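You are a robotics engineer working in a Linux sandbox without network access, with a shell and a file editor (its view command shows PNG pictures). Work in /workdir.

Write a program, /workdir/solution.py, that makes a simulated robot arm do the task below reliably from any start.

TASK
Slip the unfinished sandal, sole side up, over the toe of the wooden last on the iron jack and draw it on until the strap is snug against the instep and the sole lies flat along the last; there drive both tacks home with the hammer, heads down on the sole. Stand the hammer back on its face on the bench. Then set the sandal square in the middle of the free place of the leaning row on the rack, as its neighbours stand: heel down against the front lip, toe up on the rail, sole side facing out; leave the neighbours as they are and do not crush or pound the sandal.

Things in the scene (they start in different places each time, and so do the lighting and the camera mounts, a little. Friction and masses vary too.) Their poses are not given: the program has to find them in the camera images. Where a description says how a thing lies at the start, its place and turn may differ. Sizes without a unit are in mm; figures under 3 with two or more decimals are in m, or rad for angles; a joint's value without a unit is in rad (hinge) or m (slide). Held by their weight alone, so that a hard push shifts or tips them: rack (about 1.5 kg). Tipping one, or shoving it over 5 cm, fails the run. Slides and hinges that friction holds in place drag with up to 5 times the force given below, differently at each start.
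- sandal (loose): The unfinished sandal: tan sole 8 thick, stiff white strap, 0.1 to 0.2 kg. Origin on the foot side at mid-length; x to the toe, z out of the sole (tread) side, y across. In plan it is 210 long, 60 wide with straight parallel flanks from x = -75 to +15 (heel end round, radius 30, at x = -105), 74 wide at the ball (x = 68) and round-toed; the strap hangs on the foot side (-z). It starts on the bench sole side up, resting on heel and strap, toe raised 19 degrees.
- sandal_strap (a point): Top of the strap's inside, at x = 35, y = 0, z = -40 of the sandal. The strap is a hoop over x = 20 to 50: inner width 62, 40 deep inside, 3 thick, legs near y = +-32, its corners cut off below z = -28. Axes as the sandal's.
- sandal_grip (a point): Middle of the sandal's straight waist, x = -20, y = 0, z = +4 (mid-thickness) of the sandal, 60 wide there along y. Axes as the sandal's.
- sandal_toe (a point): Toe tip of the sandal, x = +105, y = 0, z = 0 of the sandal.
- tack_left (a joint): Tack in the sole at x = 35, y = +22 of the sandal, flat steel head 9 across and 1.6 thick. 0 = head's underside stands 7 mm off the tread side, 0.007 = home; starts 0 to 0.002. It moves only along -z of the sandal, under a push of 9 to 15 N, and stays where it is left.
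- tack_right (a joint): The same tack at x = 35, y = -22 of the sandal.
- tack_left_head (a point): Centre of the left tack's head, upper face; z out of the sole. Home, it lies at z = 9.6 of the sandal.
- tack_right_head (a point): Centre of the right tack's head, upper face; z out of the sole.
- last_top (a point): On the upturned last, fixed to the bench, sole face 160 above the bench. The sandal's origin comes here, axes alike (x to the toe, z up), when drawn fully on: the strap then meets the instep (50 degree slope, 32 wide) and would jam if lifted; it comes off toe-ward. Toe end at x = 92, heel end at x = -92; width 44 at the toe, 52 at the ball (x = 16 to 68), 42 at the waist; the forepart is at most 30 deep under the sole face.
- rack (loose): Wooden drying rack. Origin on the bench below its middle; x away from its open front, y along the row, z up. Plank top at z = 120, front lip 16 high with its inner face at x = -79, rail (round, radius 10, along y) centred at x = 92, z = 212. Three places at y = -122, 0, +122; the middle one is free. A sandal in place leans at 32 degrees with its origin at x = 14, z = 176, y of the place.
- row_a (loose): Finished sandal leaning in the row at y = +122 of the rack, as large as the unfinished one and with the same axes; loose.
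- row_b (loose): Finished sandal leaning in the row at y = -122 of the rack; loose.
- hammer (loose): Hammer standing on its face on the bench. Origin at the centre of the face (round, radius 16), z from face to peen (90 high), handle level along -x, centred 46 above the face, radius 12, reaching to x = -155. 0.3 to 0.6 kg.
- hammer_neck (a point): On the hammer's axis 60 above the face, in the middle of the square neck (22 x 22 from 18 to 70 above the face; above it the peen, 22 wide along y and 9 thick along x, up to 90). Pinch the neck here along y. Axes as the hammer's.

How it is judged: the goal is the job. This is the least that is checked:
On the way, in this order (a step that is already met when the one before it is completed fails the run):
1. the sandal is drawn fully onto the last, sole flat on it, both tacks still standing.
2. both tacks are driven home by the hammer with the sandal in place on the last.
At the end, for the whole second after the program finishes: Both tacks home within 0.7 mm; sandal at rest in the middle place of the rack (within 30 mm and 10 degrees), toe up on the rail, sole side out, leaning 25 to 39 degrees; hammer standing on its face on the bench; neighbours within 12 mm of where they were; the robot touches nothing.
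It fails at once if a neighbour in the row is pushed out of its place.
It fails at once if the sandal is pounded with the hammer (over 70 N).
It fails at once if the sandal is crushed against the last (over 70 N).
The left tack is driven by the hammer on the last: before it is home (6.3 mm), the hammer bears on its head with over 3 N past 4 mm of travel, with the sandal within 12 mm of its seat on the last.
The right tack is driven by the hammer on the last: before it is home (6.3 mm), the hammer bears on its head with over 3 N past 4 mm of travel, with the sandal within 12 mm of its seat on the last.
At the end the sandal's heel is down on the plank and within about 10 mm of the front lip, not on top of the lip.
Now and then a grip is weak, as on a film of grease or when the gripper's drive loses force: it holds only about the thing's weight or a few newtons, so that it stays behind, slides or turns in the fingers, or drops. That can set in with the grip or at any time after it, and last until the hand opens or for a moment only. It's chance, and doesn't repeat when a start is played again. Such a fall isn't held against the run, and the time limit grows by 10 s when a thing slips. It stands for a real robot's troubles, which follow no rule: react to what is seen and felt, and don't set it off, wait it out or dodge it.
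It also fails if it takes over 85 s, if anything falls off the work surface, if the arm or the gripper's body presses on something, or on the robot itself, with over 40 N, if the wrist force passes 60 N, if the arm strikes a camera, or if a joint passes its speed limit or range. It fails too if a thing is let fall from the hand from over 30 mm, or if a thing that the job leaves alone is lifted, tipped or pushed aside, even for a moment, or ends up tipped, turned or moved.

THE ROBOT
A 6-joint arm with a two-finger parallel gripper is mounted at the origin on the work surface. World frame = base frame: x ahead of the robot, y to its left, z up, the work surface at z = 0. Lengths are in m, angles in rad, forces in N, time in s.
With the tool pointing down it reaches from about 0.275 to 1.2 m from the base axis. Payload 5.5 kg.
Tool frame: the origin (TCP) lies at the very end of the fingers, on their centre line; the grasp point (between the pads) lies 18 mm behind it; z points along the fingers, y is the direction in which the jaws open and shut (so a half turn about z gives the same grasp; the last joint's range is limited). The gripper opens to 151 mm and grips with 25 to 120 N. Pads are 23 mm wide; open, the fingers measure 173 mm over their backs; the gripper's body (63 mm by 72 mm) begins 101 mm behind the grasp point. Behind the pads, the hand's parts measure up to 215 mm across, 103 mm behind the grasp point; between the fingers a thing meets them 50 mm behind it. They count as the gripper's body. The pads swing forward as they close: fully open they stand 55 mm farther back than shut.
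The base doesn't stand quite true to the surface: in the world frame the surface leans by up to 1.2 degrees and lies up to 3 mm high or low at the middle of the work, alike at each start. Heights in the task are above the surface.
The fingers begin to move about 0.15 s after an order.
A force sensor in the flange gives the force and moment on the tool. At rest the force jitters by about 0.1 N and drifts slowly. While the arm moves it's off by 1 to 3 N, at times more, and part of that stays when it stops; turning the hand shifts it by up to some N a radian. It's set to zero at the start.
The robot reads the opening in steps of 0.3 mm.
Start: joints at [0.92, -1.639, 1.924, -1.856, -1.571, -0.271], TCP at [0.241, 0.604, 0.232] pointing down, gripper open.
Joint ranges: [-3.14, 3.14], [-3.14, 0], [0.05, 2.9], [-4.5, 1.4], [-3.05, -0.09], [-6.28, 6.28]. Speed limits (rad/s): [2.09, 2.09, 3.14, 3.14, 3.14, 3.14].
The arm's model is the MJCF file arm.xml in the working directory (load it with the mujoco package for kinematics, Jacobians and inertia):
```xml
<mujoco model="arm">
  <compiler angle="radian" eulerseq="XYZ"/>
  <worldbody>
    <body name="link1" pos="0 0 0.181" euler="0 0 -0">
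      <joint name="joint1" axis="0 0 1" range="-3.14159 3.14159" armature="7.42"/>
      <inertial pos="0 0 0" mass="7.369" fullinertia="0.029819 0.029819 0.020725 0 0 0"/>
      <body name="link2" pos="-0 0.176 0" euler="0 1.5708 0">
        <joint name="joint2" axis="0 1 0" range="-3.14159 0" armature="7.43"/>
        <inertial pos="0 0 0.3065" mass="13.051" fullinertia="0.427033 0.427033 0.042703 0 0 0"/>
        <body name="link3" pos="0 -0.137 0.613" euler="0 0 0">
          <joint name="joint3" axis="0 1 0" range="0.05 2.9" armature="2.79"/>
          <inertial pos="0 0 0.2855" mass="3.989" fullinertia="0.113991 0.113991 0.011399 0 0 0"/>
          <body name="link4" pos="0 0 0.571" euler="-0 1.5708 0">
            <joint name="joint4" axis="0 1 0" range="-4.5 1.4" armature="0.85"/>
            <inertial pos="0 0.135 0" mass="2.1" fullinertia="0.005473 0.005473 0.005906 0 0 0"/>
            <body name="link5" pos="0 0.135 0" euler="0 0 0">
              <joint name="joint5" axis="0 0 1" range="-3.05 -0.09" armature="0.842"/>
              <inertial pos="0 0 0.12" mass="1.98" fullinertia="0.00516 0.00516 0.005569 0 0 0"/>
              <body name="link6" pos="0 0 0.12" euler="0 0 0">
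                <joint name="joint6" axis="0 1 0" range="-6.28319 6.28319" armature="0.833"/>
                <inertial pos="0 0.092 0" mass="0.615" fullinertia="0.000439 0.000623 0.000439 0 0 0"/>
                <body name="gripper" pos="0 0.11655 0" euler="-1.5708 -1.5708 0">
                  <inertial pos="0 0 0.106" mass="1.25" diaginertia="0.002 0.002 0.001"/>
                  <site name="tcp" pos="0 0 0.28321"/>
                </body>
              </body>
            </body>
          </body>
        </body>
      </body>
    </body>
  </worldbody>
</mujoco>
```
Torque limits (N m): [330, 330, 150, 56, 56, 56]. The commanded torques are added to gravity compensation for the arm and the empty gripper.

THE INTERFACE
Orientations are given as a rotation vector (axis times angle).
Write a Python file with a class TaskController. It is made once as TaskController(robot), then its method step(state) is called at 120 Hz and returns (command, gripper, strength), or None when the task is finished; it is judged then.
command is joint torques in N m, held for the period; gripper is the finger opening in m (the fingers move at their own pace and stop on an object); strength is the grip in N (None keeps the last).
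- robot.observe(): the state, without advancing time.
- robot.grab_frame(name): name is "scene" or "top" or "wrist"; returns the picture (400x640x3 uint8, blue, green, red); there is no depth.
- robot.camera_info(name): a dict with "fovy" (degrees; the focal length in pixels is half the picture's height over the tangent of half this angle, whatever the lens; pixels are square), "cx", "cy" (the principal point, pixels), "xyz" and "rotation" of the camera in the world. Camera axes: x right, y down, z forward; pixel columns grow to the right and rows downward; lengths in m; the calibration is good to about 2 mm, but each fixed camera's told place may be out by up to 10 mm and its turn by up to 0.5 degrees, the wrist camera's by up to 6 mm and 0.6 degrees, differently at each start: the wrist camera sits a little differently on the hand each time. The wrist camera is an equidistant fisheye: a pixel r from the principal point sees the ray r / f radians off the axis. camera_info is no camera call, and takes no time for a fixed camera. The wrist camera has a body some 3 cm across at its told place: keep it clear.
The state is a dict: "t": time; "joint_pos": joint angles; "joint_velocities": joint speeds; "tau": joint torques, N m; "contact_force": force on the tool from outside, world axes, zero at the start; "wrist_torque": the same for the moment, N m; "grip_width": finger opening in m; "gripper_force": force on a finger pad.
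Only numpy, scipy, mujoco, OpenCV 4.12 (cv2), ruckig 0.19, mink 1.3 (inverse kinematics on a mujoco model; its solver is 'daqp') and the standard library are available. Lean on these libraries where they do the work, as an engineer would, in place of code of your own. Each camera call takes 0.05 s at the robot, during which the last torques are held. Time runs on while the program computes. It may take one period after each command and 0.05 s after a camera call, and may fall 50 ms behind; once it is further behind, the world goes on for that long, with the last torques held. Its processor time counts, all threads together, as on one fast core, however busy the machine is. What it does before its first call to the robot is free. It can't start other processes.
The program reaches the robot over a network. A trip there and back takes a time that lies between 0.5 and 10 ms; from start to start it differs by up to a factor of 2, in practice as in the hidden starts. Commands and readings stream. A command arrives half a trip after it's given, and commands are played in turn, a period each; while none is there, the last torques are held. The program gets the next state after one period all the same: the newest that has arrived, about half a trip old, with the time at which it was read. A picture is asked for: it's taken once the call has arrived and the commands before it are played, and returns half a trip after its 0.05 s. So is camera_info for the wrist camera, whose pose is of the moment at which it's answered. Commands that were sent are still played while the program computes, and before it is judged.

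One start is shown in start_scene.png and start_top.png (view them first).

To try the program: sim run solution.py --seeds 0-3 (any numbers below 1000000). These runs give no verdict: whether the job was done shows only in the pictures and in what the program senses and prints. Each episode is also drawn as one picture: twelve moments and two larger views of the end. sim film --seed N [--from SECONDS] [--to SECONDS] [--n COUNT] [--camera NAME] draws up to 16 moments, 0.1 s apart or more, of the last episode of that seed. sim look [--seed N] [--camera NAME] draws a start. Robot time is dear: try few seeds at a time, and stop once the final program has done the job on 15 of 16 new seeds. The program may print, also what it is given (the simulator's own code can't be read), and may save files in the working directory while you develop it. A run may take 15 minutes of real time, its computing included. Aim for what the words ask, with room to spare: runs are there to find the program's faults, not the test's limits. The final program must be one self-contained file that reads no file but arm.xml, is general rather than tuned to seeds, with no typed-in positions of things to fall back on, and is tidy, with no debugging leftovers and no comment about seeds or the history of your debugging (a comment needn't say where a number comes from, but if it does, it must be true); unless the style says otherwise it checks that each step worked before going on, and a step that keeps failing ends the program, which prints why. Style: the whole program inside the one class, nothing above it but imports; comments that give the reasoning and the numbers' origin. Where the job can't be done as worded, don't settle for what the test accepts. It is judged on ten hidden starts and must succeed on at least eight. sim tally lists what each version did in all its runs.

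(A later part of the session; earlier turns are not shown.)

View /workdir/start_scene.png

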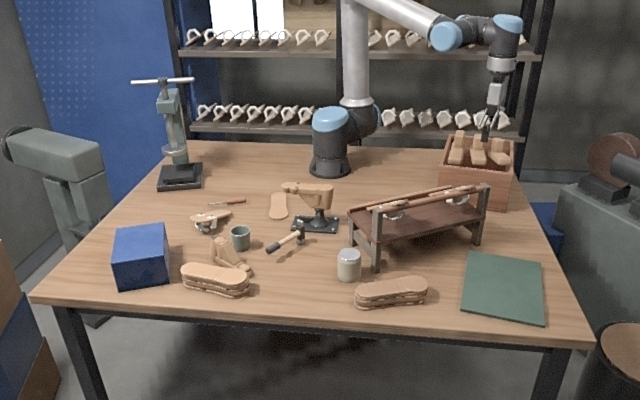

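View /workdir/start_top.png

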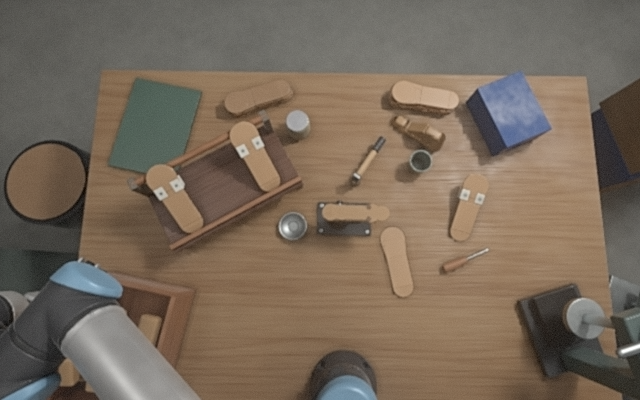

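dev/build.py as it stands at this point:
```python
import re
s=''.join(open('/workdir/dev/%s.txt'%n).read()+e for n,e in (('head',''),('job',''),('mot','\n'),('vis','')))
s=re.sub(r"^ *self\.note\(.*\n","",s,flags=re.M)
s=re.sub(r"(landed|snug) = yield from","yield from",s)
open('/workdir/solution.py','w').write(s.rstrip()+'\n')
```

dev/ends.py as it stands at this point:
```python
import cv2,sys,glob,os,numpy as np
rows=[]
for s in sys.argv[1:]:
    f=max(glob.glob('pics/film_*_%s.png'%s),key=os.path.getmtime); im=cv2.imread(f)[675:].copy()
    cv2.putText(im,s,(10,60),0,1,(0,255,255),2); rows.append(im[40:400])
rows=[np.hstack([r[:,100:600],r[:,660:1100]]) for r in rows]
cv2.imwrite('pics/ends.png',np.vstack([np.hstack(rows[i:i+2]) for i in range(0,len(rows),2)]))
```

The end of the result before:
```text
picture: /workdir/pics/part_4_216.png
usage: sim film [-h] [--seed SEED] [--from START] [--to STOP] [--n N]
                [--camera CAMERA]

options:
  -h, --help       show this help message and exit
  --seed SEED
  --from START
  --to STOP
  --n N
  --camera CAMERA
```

```bash
cd /workdir && for s in $(seq 204 219); do sim film --seed $s --camera top --n 2; done; python3 -c "
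import cv2;print(cv2.imread('pics/part_4_216.png').shape)"
```

View /workdir/pics/part_4_216.png

```text
picture: /workdir/pics/part_5_204.png
picture: /workdir/pics/part_6_205.png
picture: /workdir/pics/part_7_206.png
picture: /workdir/pics/part_8_207.png
picture: /workdir/pics/part_9_208.png
picture: /workdir/pics/part_10_209.png
picture: /workdir/pics/part_11_210.png
picture: /workdir/pics/part_12_211.png
picture: /workdir/pics/part_13_212.png
picture: /workdir/pics/part_14_213.png
picture: /workdir/pics/part_15_214.png
picture: /workdir/pics/part_16_215.png
picture: /workdir/pics/part_17_216.png
picture: /workdir/pics/part_18_217.png
picture: /workdir/pics/part_19_218.png
picture: /workdir/pics/part_20_219.png
(450, 1200, 3)
```

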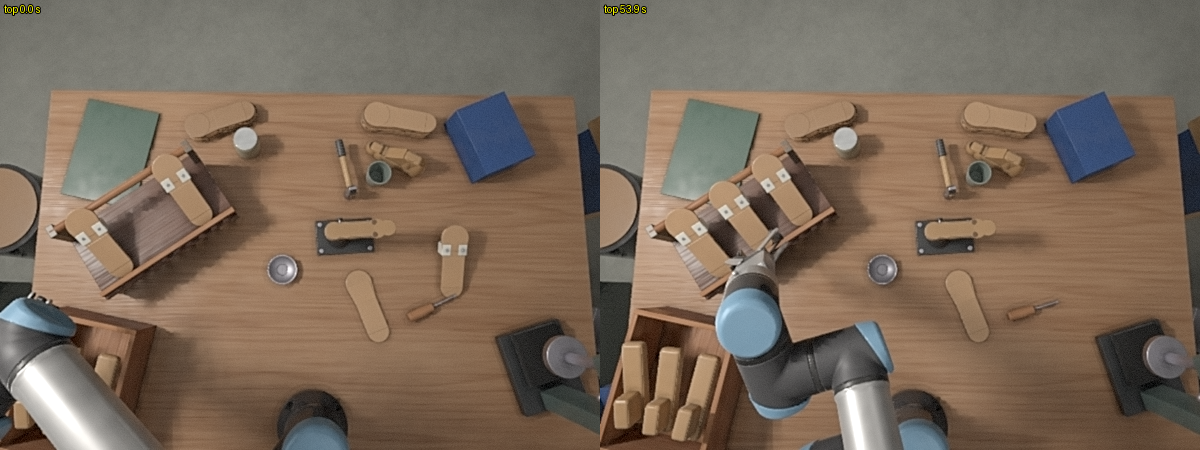

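```bash
cd /workdir && cat > dev/diffs.py <<'E'
import cv2,sys,glob,os,numpy as np
o=[]
for s in sys.argv[1:]:
    f=max(glob.glob('pics/part_*_%s.png'%s),key=os.path.getmtime); im=cv2.imread(f); a,b=[cv2.cvtColor(x,cv2.COLOR_BGR2GRAY) for x in (im[:,:600],im[:,600:])]
    d=np.dstack([b,b,a])[70:390,40:520].copy(); cv2.putText(d,s,(5,25),0,.8,(0,255,255),2); o.append(d)
while len(o)%4:o.append(o[0]*0)
cv2.imwrite('pics/diffs.png',np.vstack([np.hstack(o[i:i+4]) for i in range(0,len(o),4)]))
E
python3 dev/diffs.py $(seq 204 219); sim film --seed 216 --camera wrist --from 11 --to 15.5 --n 12
```

View /workdir/pics/diffs.png

View /workdir/pics/part_21_216.png

```text
picture: /workdir/pics/part_21_216.png
```

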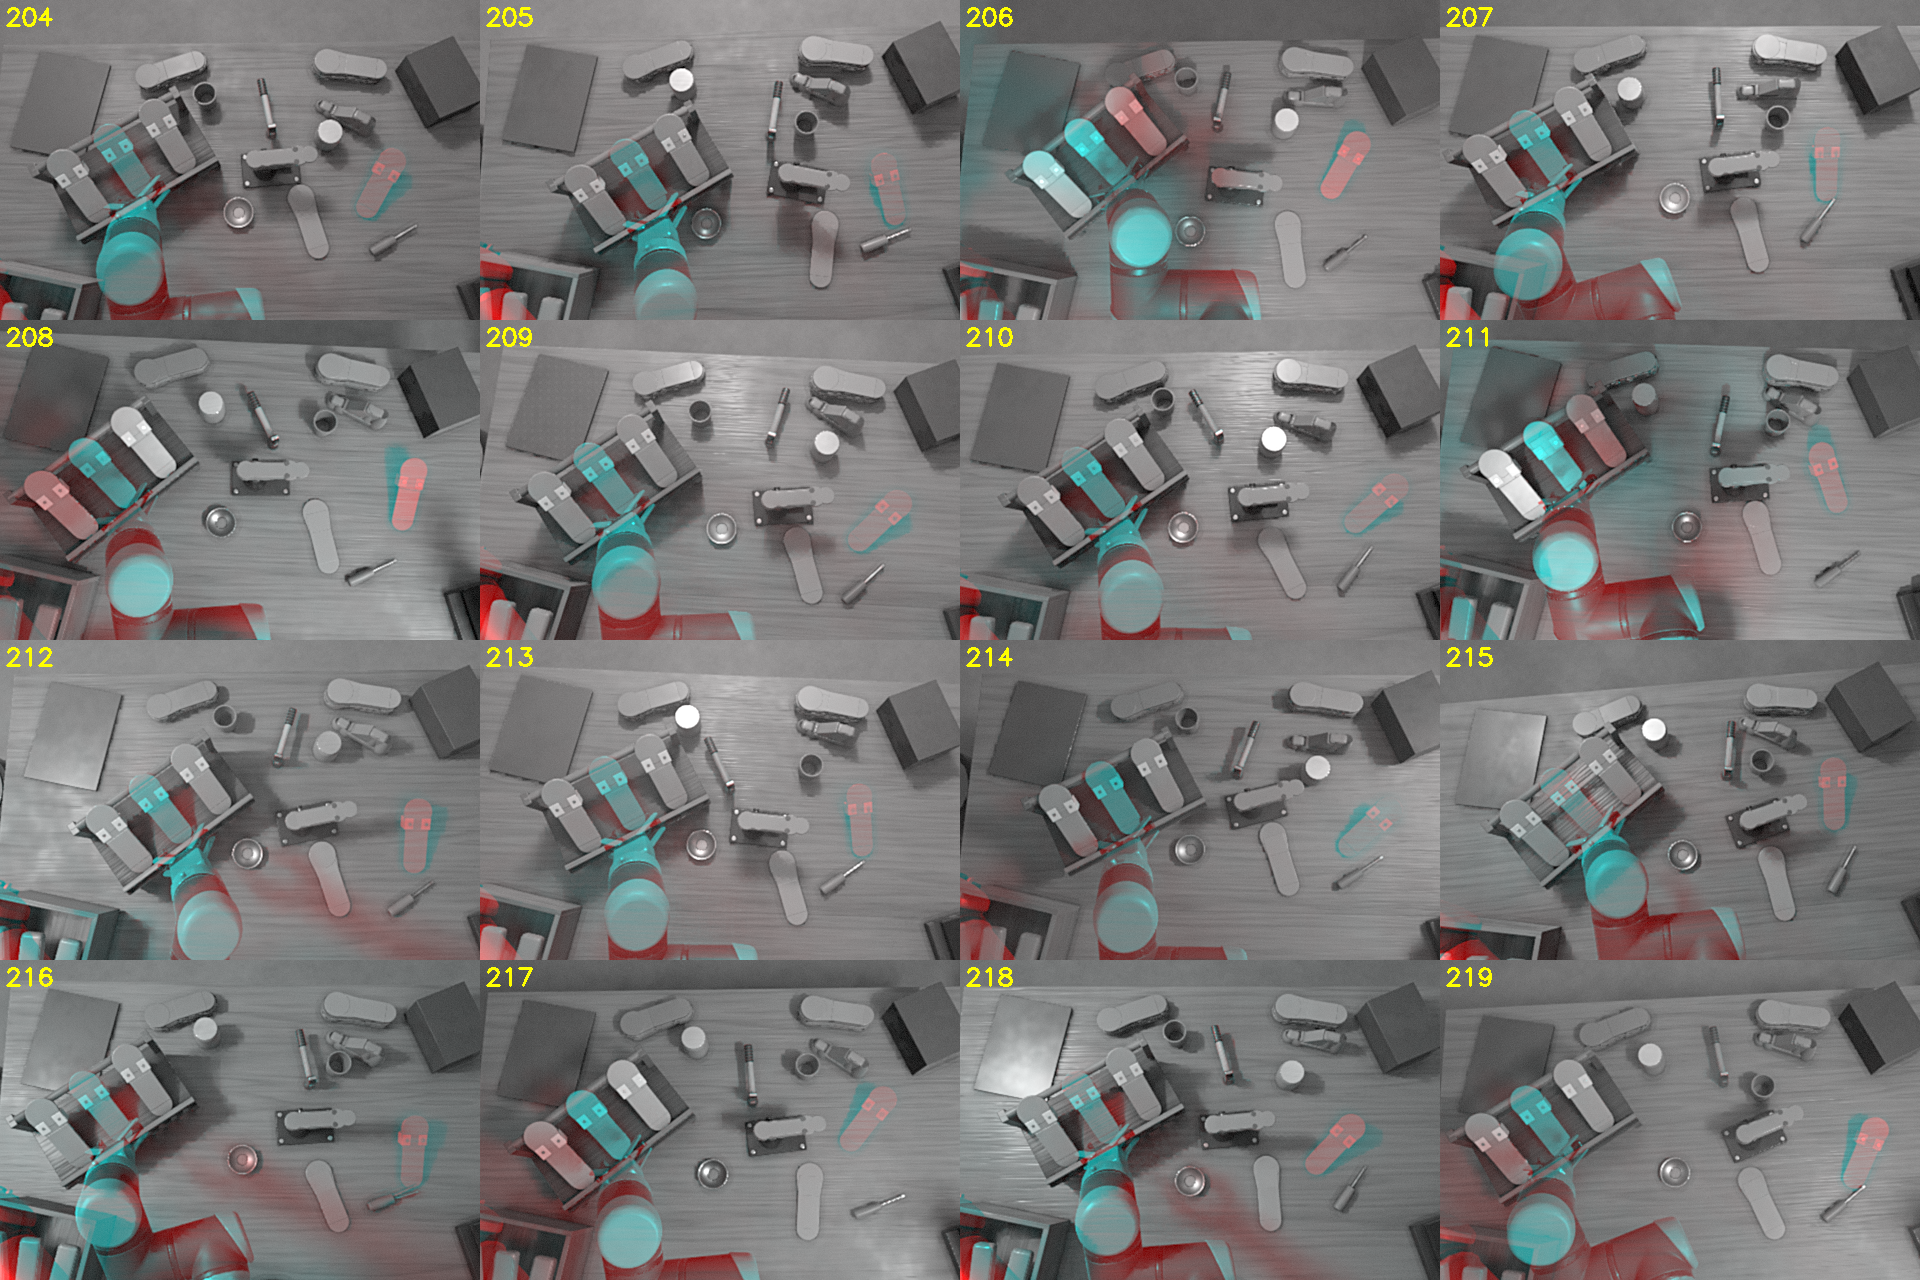

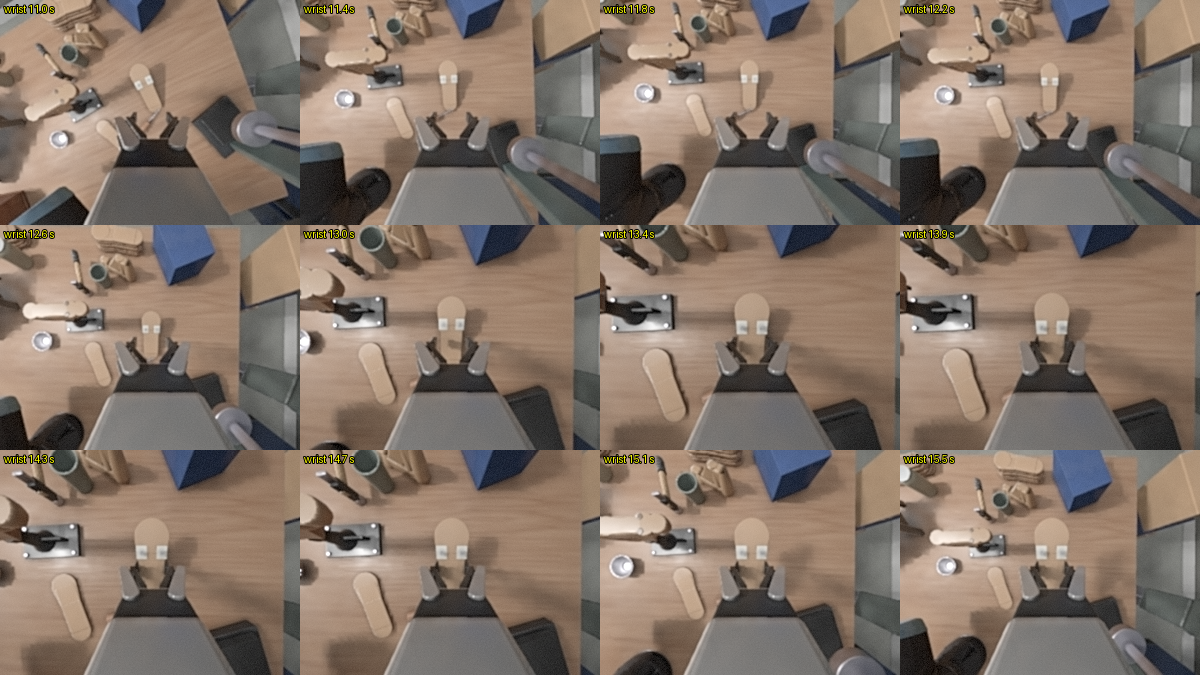

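```bash
cd /workdir && for r in "0 1" "11 13.3" "13.9 14.7" "16.5 18"; do set -- $r; sim film --seed 216 --camera top --from $1 --to $2 --n 2; done;  for r in "11.6 13.3" "13.9 14.2" "14.5 15.2"; do set -- $r; sim film --seed 216 --camera scene --from $1 --to $2 --n 2; done; sim film --seed 216 --camera wrist --from 10 --to 11.8 --n 2
python3 - <<'E'
import cv2,numpy as np
o=[]
for k in range(22,26):
    im=cv2.imread(f'/workdir/pics/part_{k}_216.png')
    for x in (0,600): o.append(cv2.resize(im[215:335,x+385:x+505],None,fx=4,fy=4,interpolation=cv2.INTER_CUBIC))
for k in range(26,29):
    im=cv2.imread(f'/workdir/pics/part_{k}_216.png')
    for x in (0,600): o.append(cv2.resize(im[170:290,x+130:x+250],None,fx=4,fy=4,interpolation=cv2.INTER_CUBIC))
im=cv2.imread(f'/workdir/pics/part_29_216.png')
for x in (0,600): o.append(cv2.resize(im[120:280,x+220:x+380],None,fx=3,fy=3,interpolation=cv2.INTER_CUBIC))
cv2.imwrite('/workdir/pics/u.png',np.vstack([np.hstack(o[i:i+4]) for i in range(0,16,4)]))
E
```

View /workdir/pics/u.png

```text
picture: /workdir/pics/part_22_216.png
picture: /workdir/pics/part_23_216.png
picture: /workdir/pics/part_24_216.png
picture: /workdir/pics/part_25_216.png
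picture: /workdir/pics/part_26_216.png
picture: /workdir/pics/part_27_216.png
picture: /workdir/pics/part_28_216.png
picture: /workdir/pics/part_29_216.png
```

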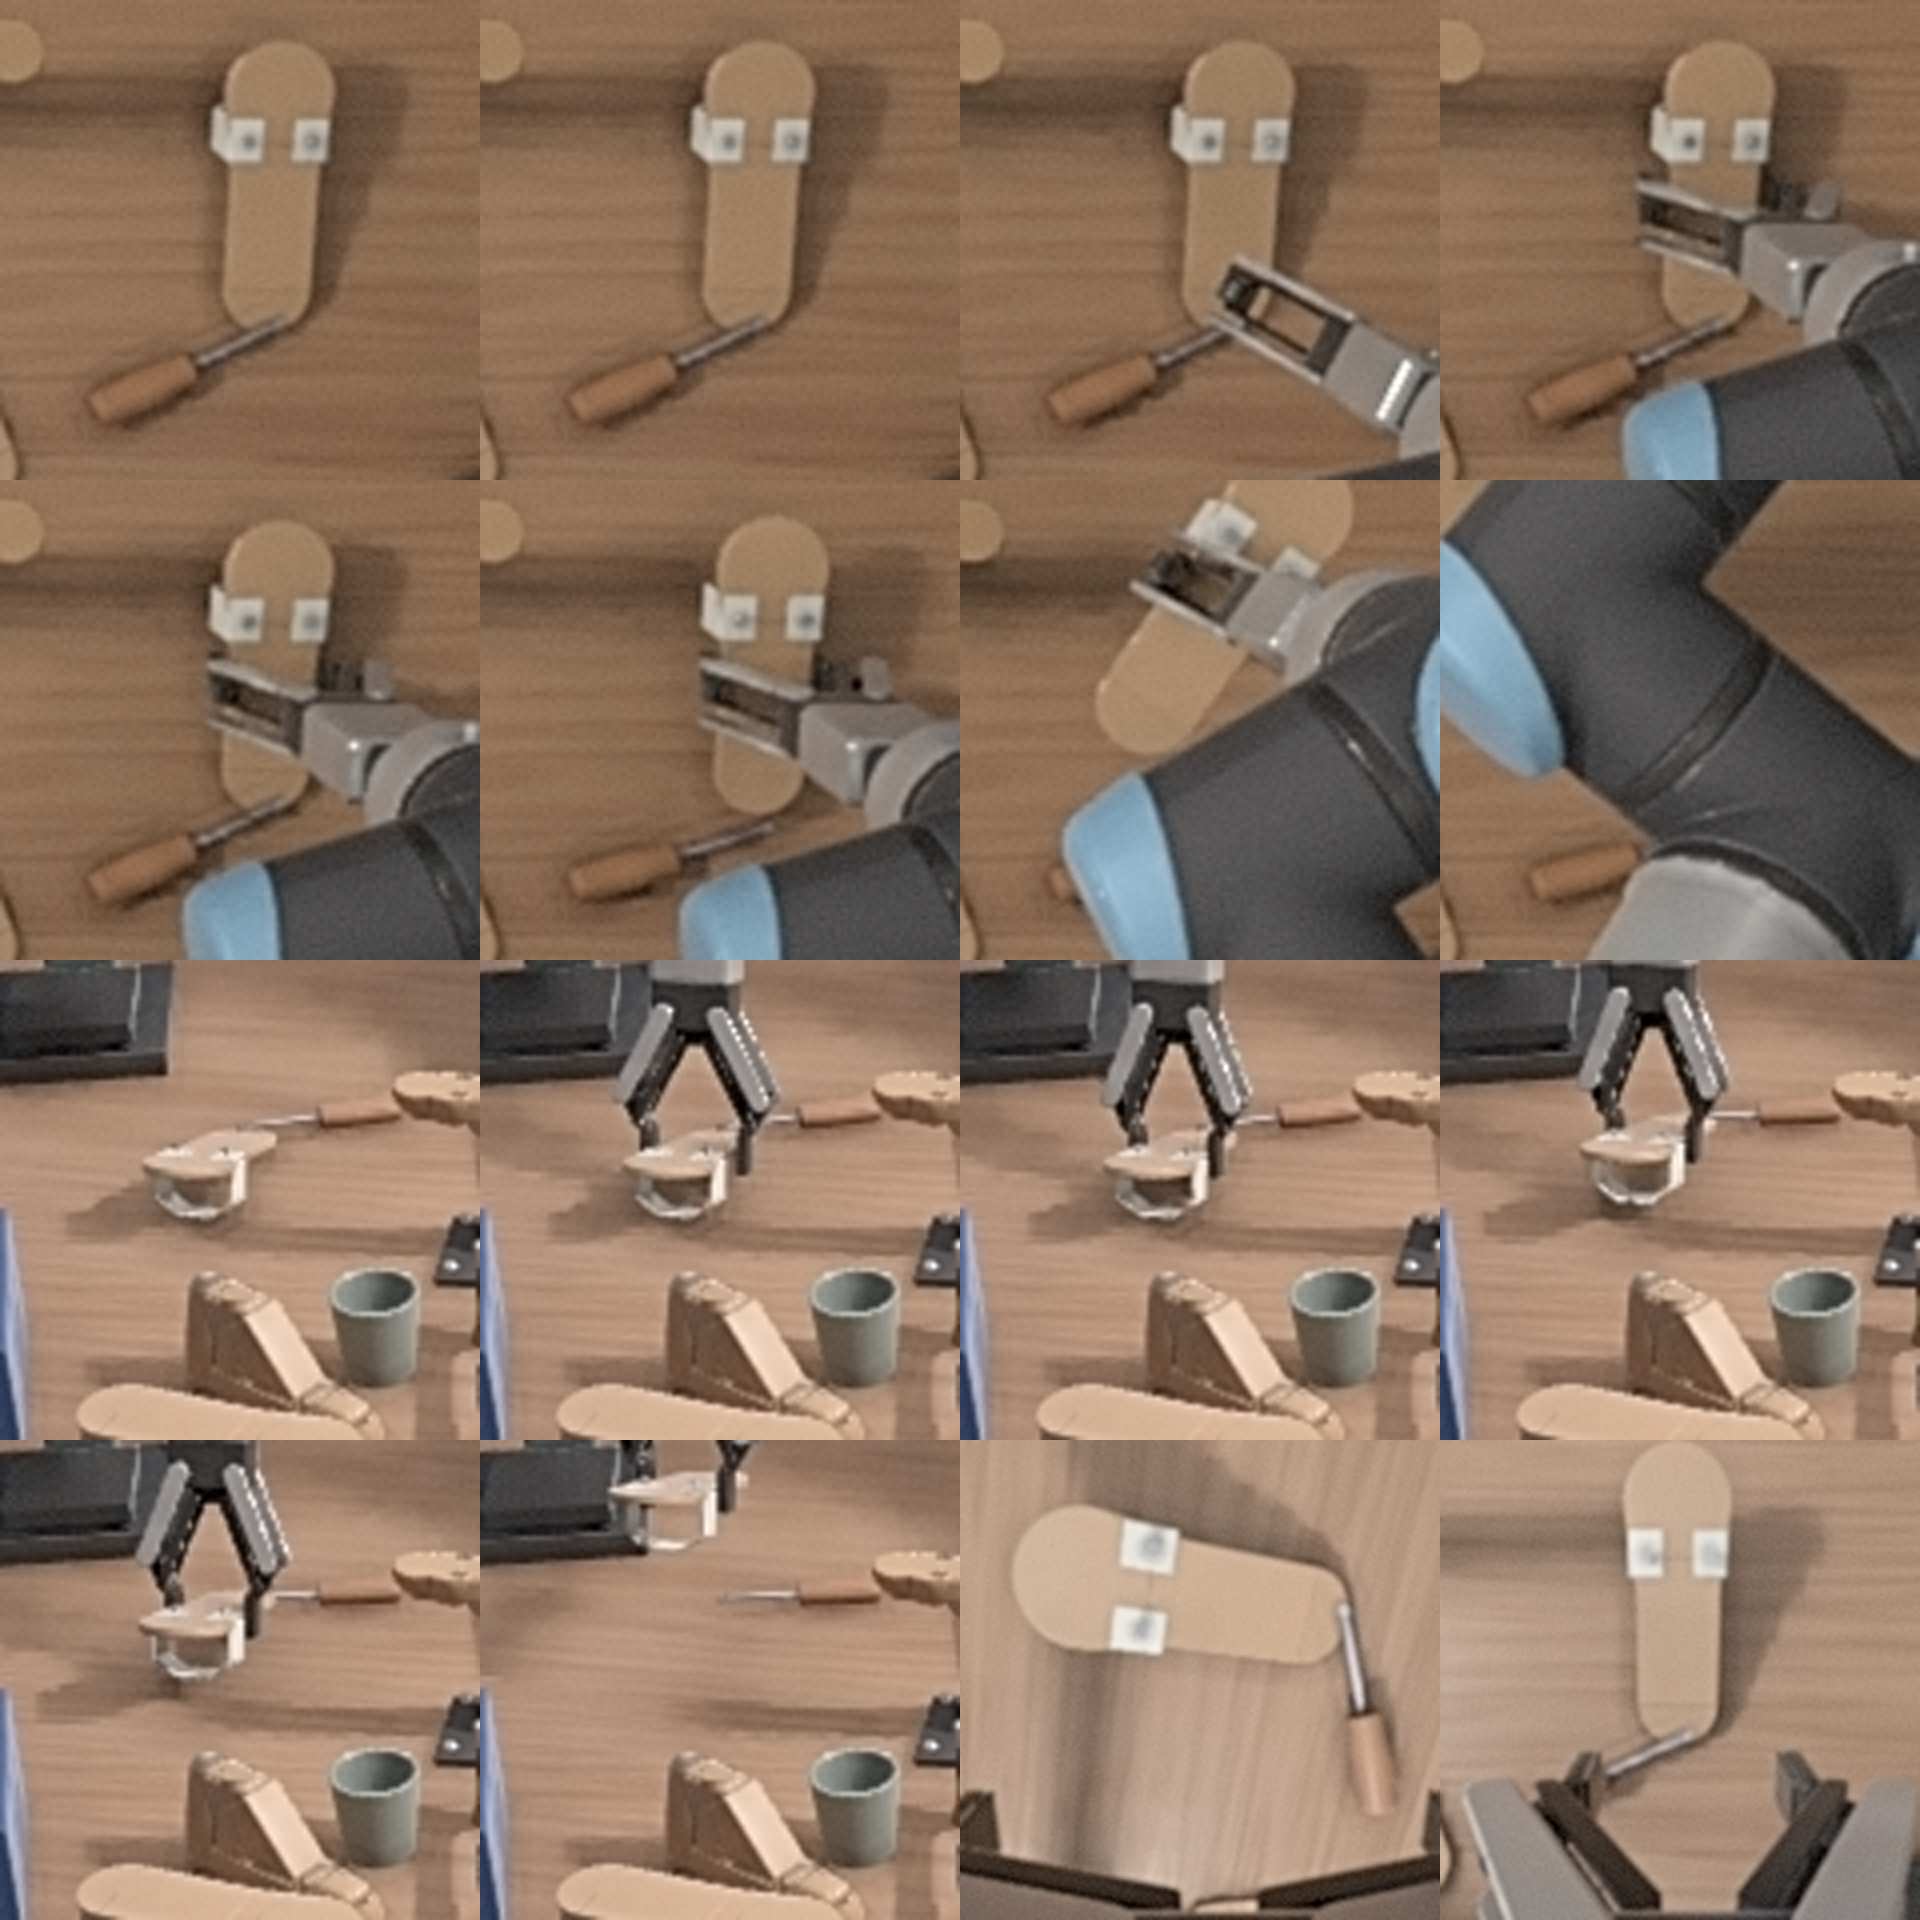

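```bash
cd /workdir && grep -n -B3 -A10 "22 mm up and a little" dev/job.txt; grep -n "sandal_spot" dev/*.txt
```

```text
449-        yield from self.grip('sandal', self.sandal)
450-        if on_last:
451-            return
452:        # 22 mm up and a little toe-ward also clears the rack's lip (16 high).
453-        yield from self.move(self.shifted(grasp, [*.003 * self.sandal[:2, 0], .022]), pace=.7)
454-        slip = yield from self.sandal_slip()
455-        if slip is None or slip[0] > .006 or slip[1] > 8 or not self.squeezing():
456-            yield from self.feel(np.array([0, 0, -1]), .022, .03, 12)
457-            yield from self.set_fingers(self.OPENINGS['sandal'])
458-            yield from self.move(near, beside, above)
459-            raise self.Mishap('the sandal slipped as it was lifted')
460-        yield from self.move(near, beside, above, pace=.8)
461-
462-    def take_hammer(self):
dev/job.txt:43:        self.sandal_spot = self.hammer_spot = None  # where they were first found: places known to be free
dev/job.txt:157:        self.sandal_spot = self.sandal
dev/job.txt:504:        grasp = self.holding_at(self.sandal_spot)
dev/job.txt:505:        toe_ward = np.r_[self.sandal_spot[:2, 0], 0] / np.linalg.norm(self.sandal_spot[:2, 0])
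dev/job.txt:515:        self.sandal = self.sandal_spot
```

```bash
cd /workdir && cp solution.py dev/solution_v25.py && python3 - <<'E'
f='dev/job.txt'; s=open(f).read()
def rep(a,b):
    global s
    assert s.count(a)==1,a; s=s.replace(a,b)
rep("""        # 22 mm up and a little toe-ward also clears the rack's lip (16 high).
        yield from self.move(self.shifted(grasp, [*.003 * self.sandal[:2, 0], .022]), pace=.7)
""","""        # On the bench the awl's blade may overhang the heel, so the sandal is first drawn out from under it,
        # rising less steeply than its sole. In the rack, 3 mm and then 22 mm up clear the lip (16 high).
        on_bench = (inv(self.bench) @ self.sandal)[2, 3] < .06
        drawn = self.shifted(grasp, [*(self.DRAW_OUT if on_bench else .003) * self.sandal[:2, 0], .003])
        yield from self.move(drawn, self.raised(drawn, .019), pace=.7)
""")
rep("        self.sandal_spot = self.sandal\n","        self.sandal_spot = self.shifted(self.sandal, [*self.DRAW_OUT * self.sandal[:2, 0], 0])\n")
rep("    TRIES = 4\n","    DRAW_OUT = .016        # toe-ward; a blade lying some 10 mm up can overhang the sloping heel by less than this\n    TRIES = 4\n")
open(f,'w').write(s)
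E
python3 dev/build.py; awk 'length>130{print FNR": "length}' solution.py; sim run solution.py --seeds 216; sim tally | tail -1
```

```text
seed 216: ran (54.48 s)
  peaks (forces smoothed over 0.04 s; joint_speed as a share of its limit): {'wrist_N': 20.22, 'joint_speed': 0.7}
  printed:
    53.2 s: done: tacks home, hammer standing, sandal 0.1 mm and 0.2 deg off the middle, leaning 31.3 deg, heel -1.1 mm from the lip
seed 216 drawn, picture: /workdir/pics/film_62_216.png
1 run
version 26, solution.py as it stands: 1 runs, on seeds 216; peak wrist force 20 N, highest fall 0 mm, largest shift of a thing to be left alone 0 mm
```

```bash
cd /workdir && sim run solution.py --seeds 300-303 | grep -v drawn; sim tally | tail -1
```

```text
seed 300: ran (55.59 s)
  peaks (forces smoothed over 0.04 s; joint_speed as a share of its limit): {'wrist_N': 18.85, 'joint_speed': 0.69}
  printed:
    54.3 s: done: tacks home, hammer standing, sandal -0.2 mm and 0.2 deg off the middle, leaning 31.7 deg, heel -1.4 mm from the lip
seed 301: ran (54.96 s)
  peaks (forces smoothed over 0.04 s; joint_speed as a share of its limit): {'wrist_N': 19.08, 'joint_speed': 0.68}
  printed:
    53.7 s: done: tacks home, hammer standing, sandal -0.0 mm and -0.1 deg off the middle, leaning 32.1 deg, heel -0.7 mm from the lip
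seed 302: ran (52.61 s)
  peaks (forces smoothed over 0.04 s; joint_speed as a share of its limit): {'wrist_N': 20.79, 'joint_speed': 0.7}
  printed:
    51.3 s: done: tacks home, hammer standing, sandal -0.2 mm and 0.3 deg off the middle, leaning 31.2 deg, heel -1.2 mm from the lip
seed 303: ran (53.23 s)
  peaks (forces smoothed over 0.04 s; joint_speed as a share of its limit): {'wrist_N': 20.33, 'joint_speed': 0.7}
  printed:
    51.9 s: done: tacks home, hammer standing, sandal -0.3 mm and 0.2 deg off the middle, leaning 32.1 deg, heel -0.6 mm from the lip
4 run
version 26, solution.py as it stands: 5 runs, on seeds 216,300-303; peak wrist force 21 N, highest fall 0 mm, largest shift of a thing to be left alone 0 mm
```

```bash
cd /workdir && sim run solution.py --seeds 304-307 | grep -v drawn; sim tally | tail -1
```

```text
seed 304: ran (52.88 s)
  peaks (forces smoothed over 0.04 s; joint_speed as a share of its limit): {'wrist_N': 19.24, 'joint_speed': 0.68}
  printed:
    51.6 s: done: tacks home, hammer standing, sandal -0.5 mm and -0.1 deg off the middle, leaning 31.6 deg, heel -0.2 mm from the lip
seed 305: ran (54.46 s)
  peaks (forces smoothed over 0.04 s; joint_speed as a share of its limit): {'wrist_N': 18.8, 'joint_speed': 0.7}
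  printed:
    53.2 s: done: tacks home, hammer standing, sandal 0.4 mm and -0.1 deg off the middle, leaning 31.8 deg, heel -1.2 mm from the lip
seed 306: ran (53.06 s)
  peaks (forces smoothed over 0.04 s; joint_speed as a share of its limit): {'wrist_N': 19.69, 'joint_speed': 0.7}
  printed:
    51.8 s: done: tacks home, hammer standing, sandal -0.1 mm and 0.2 deg off the middle, leaning 31.6 deg, heel -1.1 mm from the lip
seed 307: ran (53.58 s)
  peaks (forces smoothed over 0.04 s; joint_speed as a share of its limit): {'wrist_N': 20.37, 'joint_speed': 0.7}
  printed:
    52.3 s: done: tacks home, hammer standing, sandal 0.8 mm and 0.0 deg off the middle, leaning 31.6 deg, heel -2.1 mm from the lip
4 run
version 26, solution.py as it stands: 9 runs, on seeds 216,300-307; peak wrist force 21 N, highest fall 0 mm, largest shift of a thing to be left alone 0 mm
```

```bash
cd /workdir && sim run solution.py --seeds 308-311 | grep -v drawn; sim tally | tail -1
```

```text
seed 308: ran (55.0 s)
  peaks (forces smoothed over 0.04 s; joint_speed as a share of its limit): {'wrist_N': 20.81, 'joint_speed': 0.67}
  printed:
    53.7 s: done: tacks home, hammer standing, sandal 0.1 mm and 0.0 deg off the middle, leaning 31.5 deg, heel -0.8 mm from the lip
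seed 309: ran (60.84 s)
  peaks (forces smoothed over 0.04 s; joint_speed as a share of its limit): {'wrist_N': 20.4, 'joint_speed': 0.69}
  printed:
    47.2 s: the sandal did not come off the last in a firm grip; looking again
    59.5 s: done: tacks home, hammer standing, sandal -0.2 mm and 0.1 deg off the middle, leaning 31.4 deg, heel -1.1 mm from the lip
seed 310: ran (53.13 s)
  peaks (forces smoothed over 0.04 s; joint_speed as a share of its limit): {'wrist_N': 19.19, 'joint_speed': 0.69}
  printed:
    51.8 s: done: tacks home, hammer standing, sandal -0.6 mm and 0.4 deg off the middle, leaning 31.6 deg, heel -0.9 mm from the lip
seed 311: ran (53.53 s)
  peaks (forces smoothed over 0.04 s; joint_speed as a share of its limit): {'wrist_N': 20.11, 'joint_speed': 0.69}
  printed:
    52.2 s: done: tacks home, hammer standing, sandal -0.0 mm and 0.1 deg off the middle, leaning 31.8 deg, heel -1.5 mm from the lip
4 run
version 26, solution.py as it stands: 13 runs, on seeds 216,300-311; peak wrist force 21 N, highest fall 0 mm, largest shift of a thing to be left alone 0 mm
```

```bash
cd /workdir && sim run solution.py --seeds 312-315 | grep -v drawn; sim tally | tail -1; python3 dev/ends.py $(seq 300 315); python3 -c "
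import cv2; im=cv2.imread('pics/ends.png'); h=len(im)//2; cv2.imwrite('pics/ends.png',im[:h]); cv2.imwrite('pics/ends2.png',im[h:])"; grep -nE "note\(|seed|open\(|debug" solution.py; head -14 solution.py
```

View /workdir/pics/ends.png

View /workdir/pics/ends2.png

```text
seed 312: ran (58.85 s)
  peaks (forces smoothed over 0.04 s; joint_speed as a share of its limit): {'wrist_N': 19.34, 'joint_speed': 0.7}
  printed:
    16.0 s: the sandal slipped as it was lifted; looking again
    57.5 s: done: tacks home, hammer standing, sandal 0.1 mm and -0.2 deg off the middle, leaning 31.7 deg, heel -1.3 mm from the lip
seed 313: ran (54.15 s, 0.05 s of it while the program computed)
  peaks (forces smoothed over 0.04 s; joint_speed as a share of its limit): {'wrist_N': 20.38, 'joint_speed': 0.67}
  printed:
    52.9 s: done: tacks home, hammer standing, sandal -0.1 mm and 0.2 deg off the middle, leaning 31.6 deg, heel -1.7 mm from the lip
seed 314: ran (61.91 s)
  peaks (forces smoothed over 0.04 s; joint_speed as a share of its limit): {'wrist_N': 20.08, 'joint_speed': 0.68}
  printed:
    48.0 s: the sandal did not come off the last in a firm grip; looking again
    60.6 s: done: tacks home, hammer standing, sandal -0.4 mm and 0.3 deg off the middle, leaning 31.5 deg, heel -1.0 mm from the lip
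seed 315: ran (55.38 s, 0.05 s of it while the program computed)
  peaks (forces smoothed over 0.04 s; joint_speed as a share of its limit): {'wrist_N': 21.17, 'joint_speed': 0.68}
  printed:
    54.1 s: done: tacks home, hammer standing, sandal -0.1 mm and 0.1 deg off the middle, leaning 31.8 deg, heel -1.6 mm from the lip
4 run
version 26, solution.py as it stands: 17 runs, on seeds 216,300-315; peak wrist force 21 N, highest fall 0 mm, largest shift of a thing to be left alone 0 mm
import collections
import functools
import itertools
from types import SimpleNamespace

import cv2
import mujoco
import numpy as np
from numpy.linalg import inv
from scipy.linalg import block_diag
from scipy.spatial.transform import Rotation


class TaskController:
```

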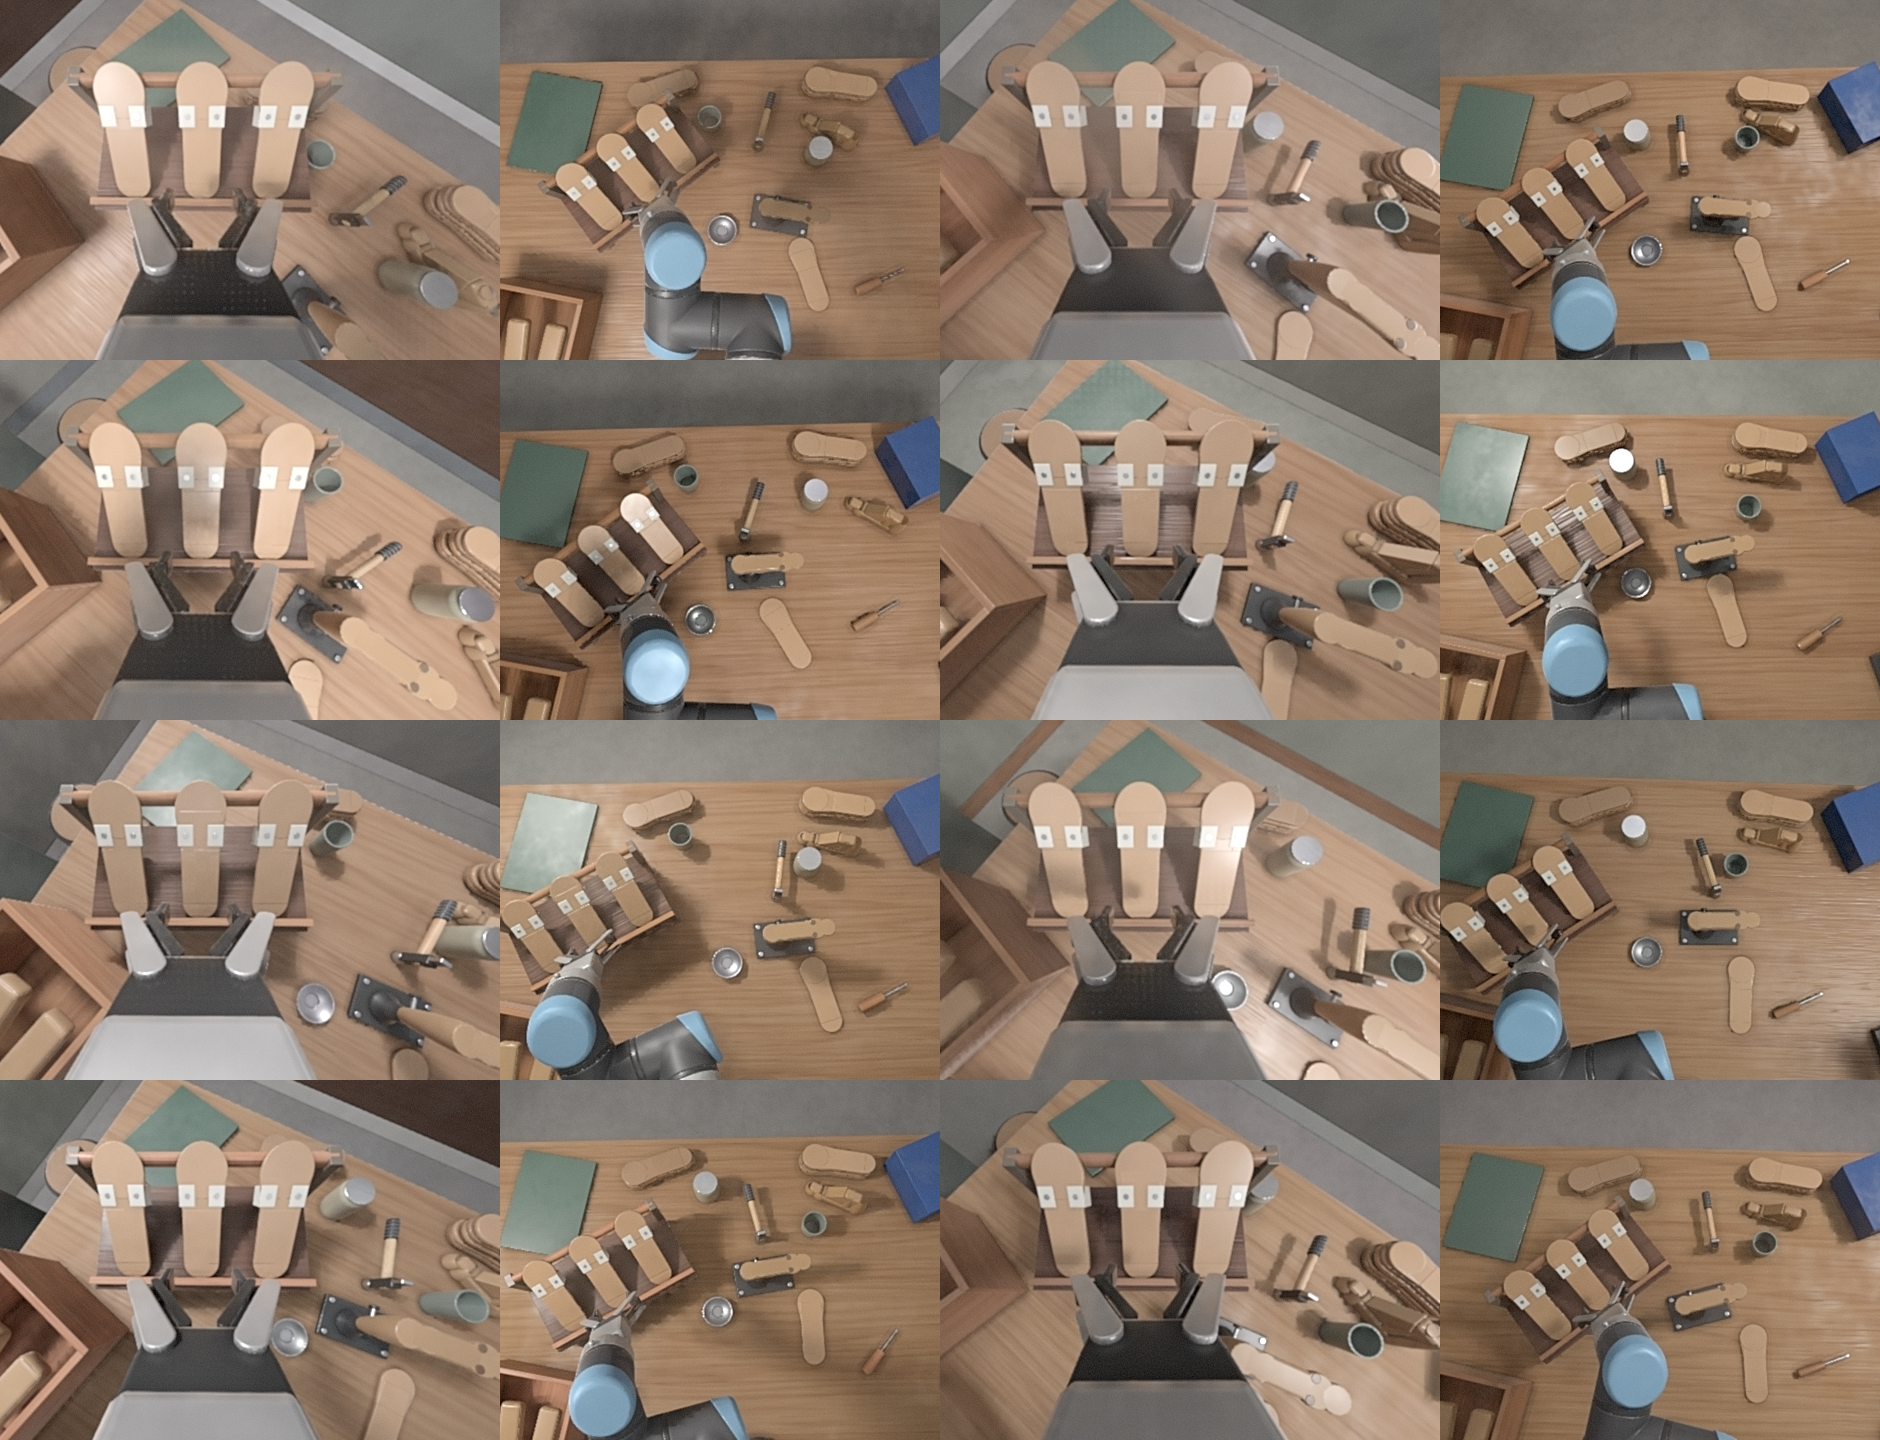

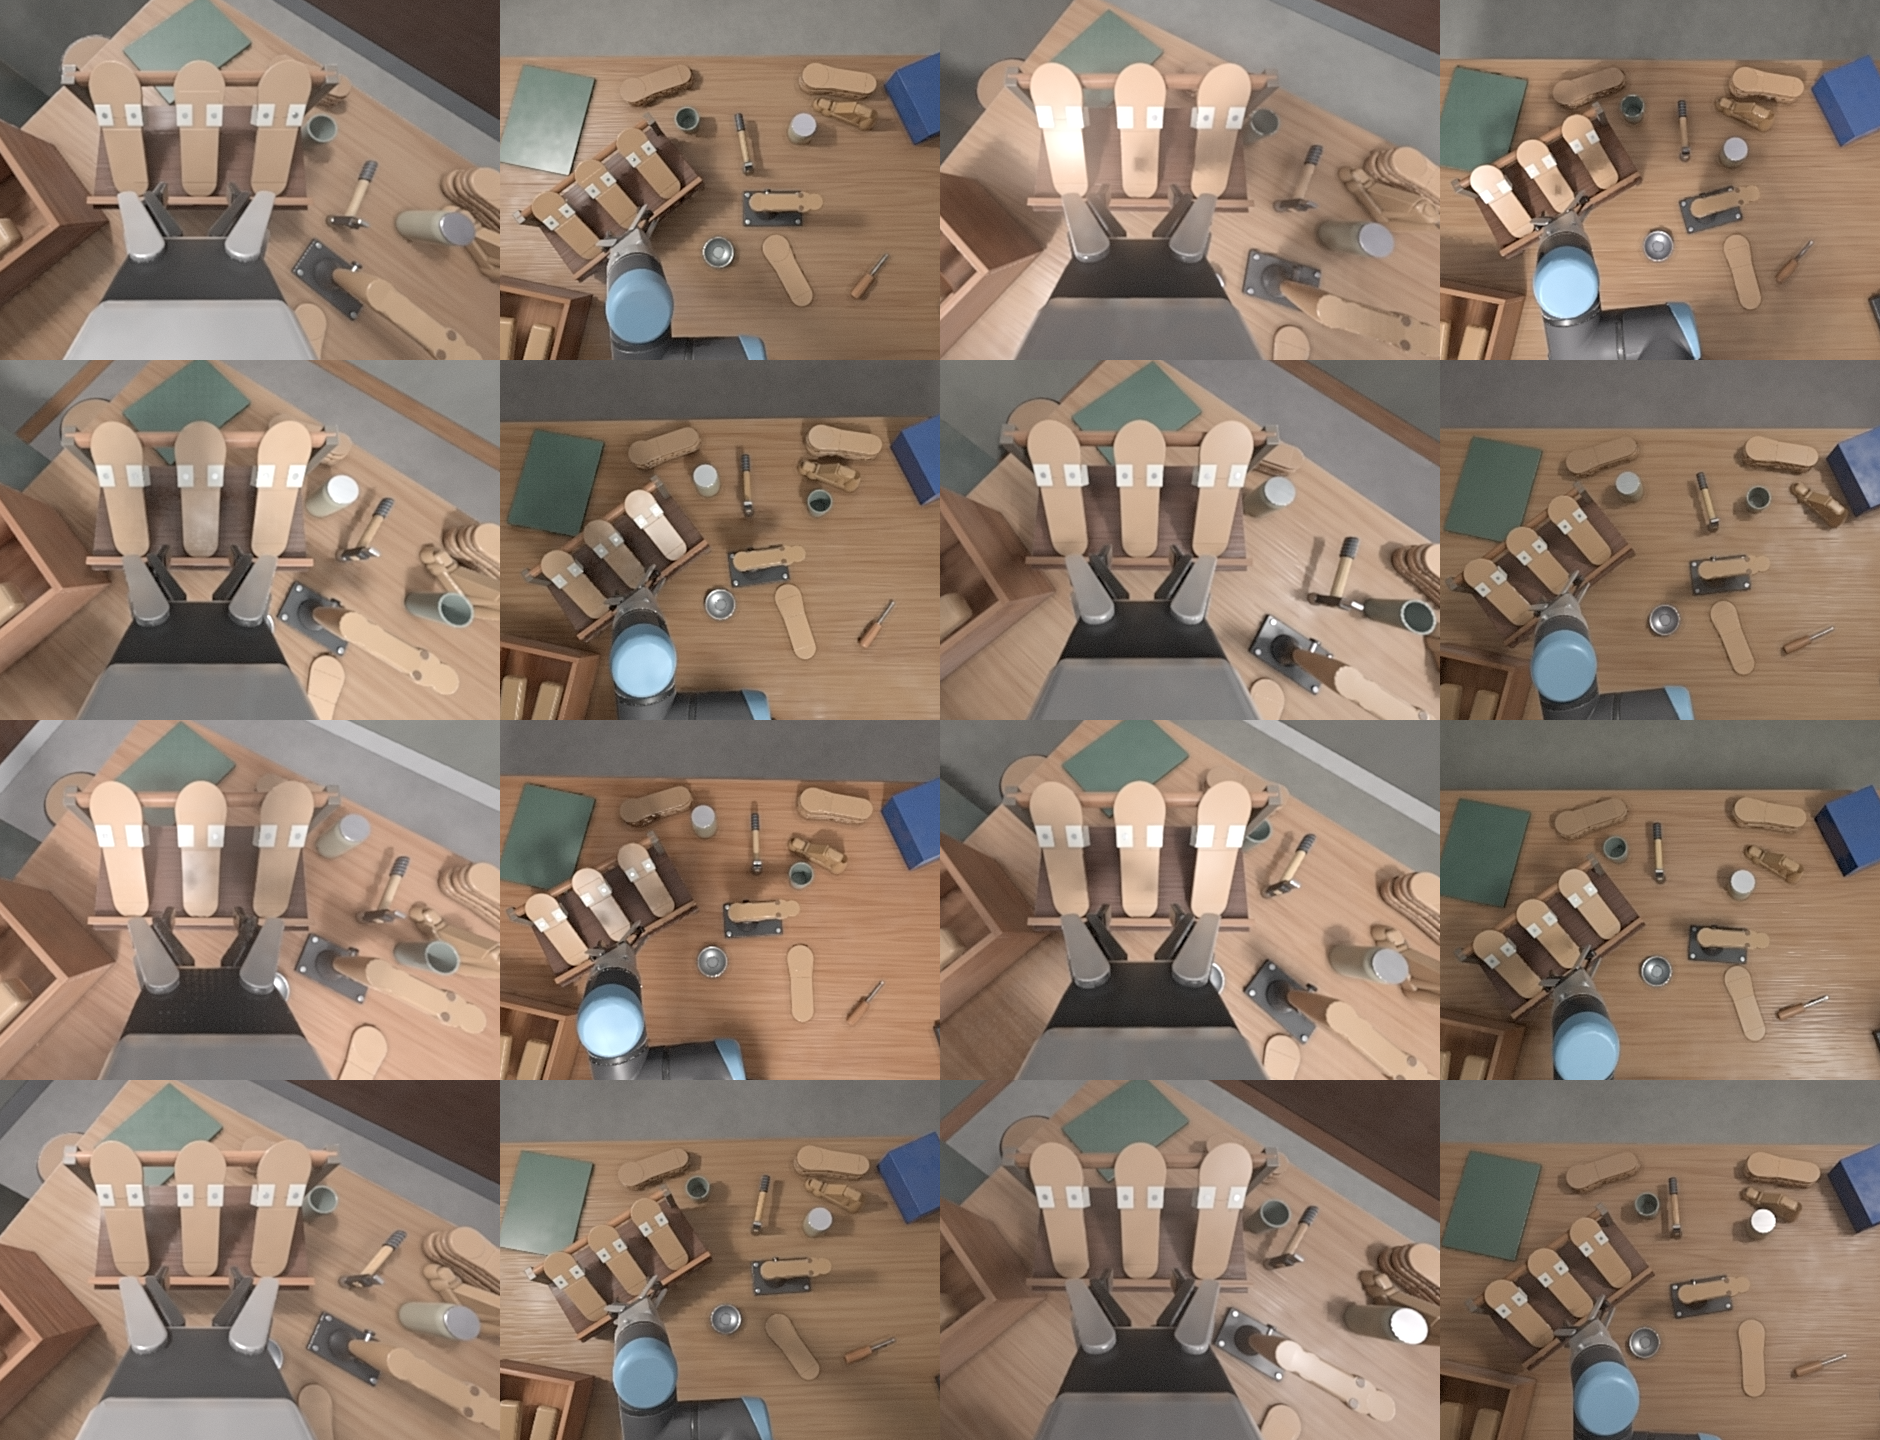

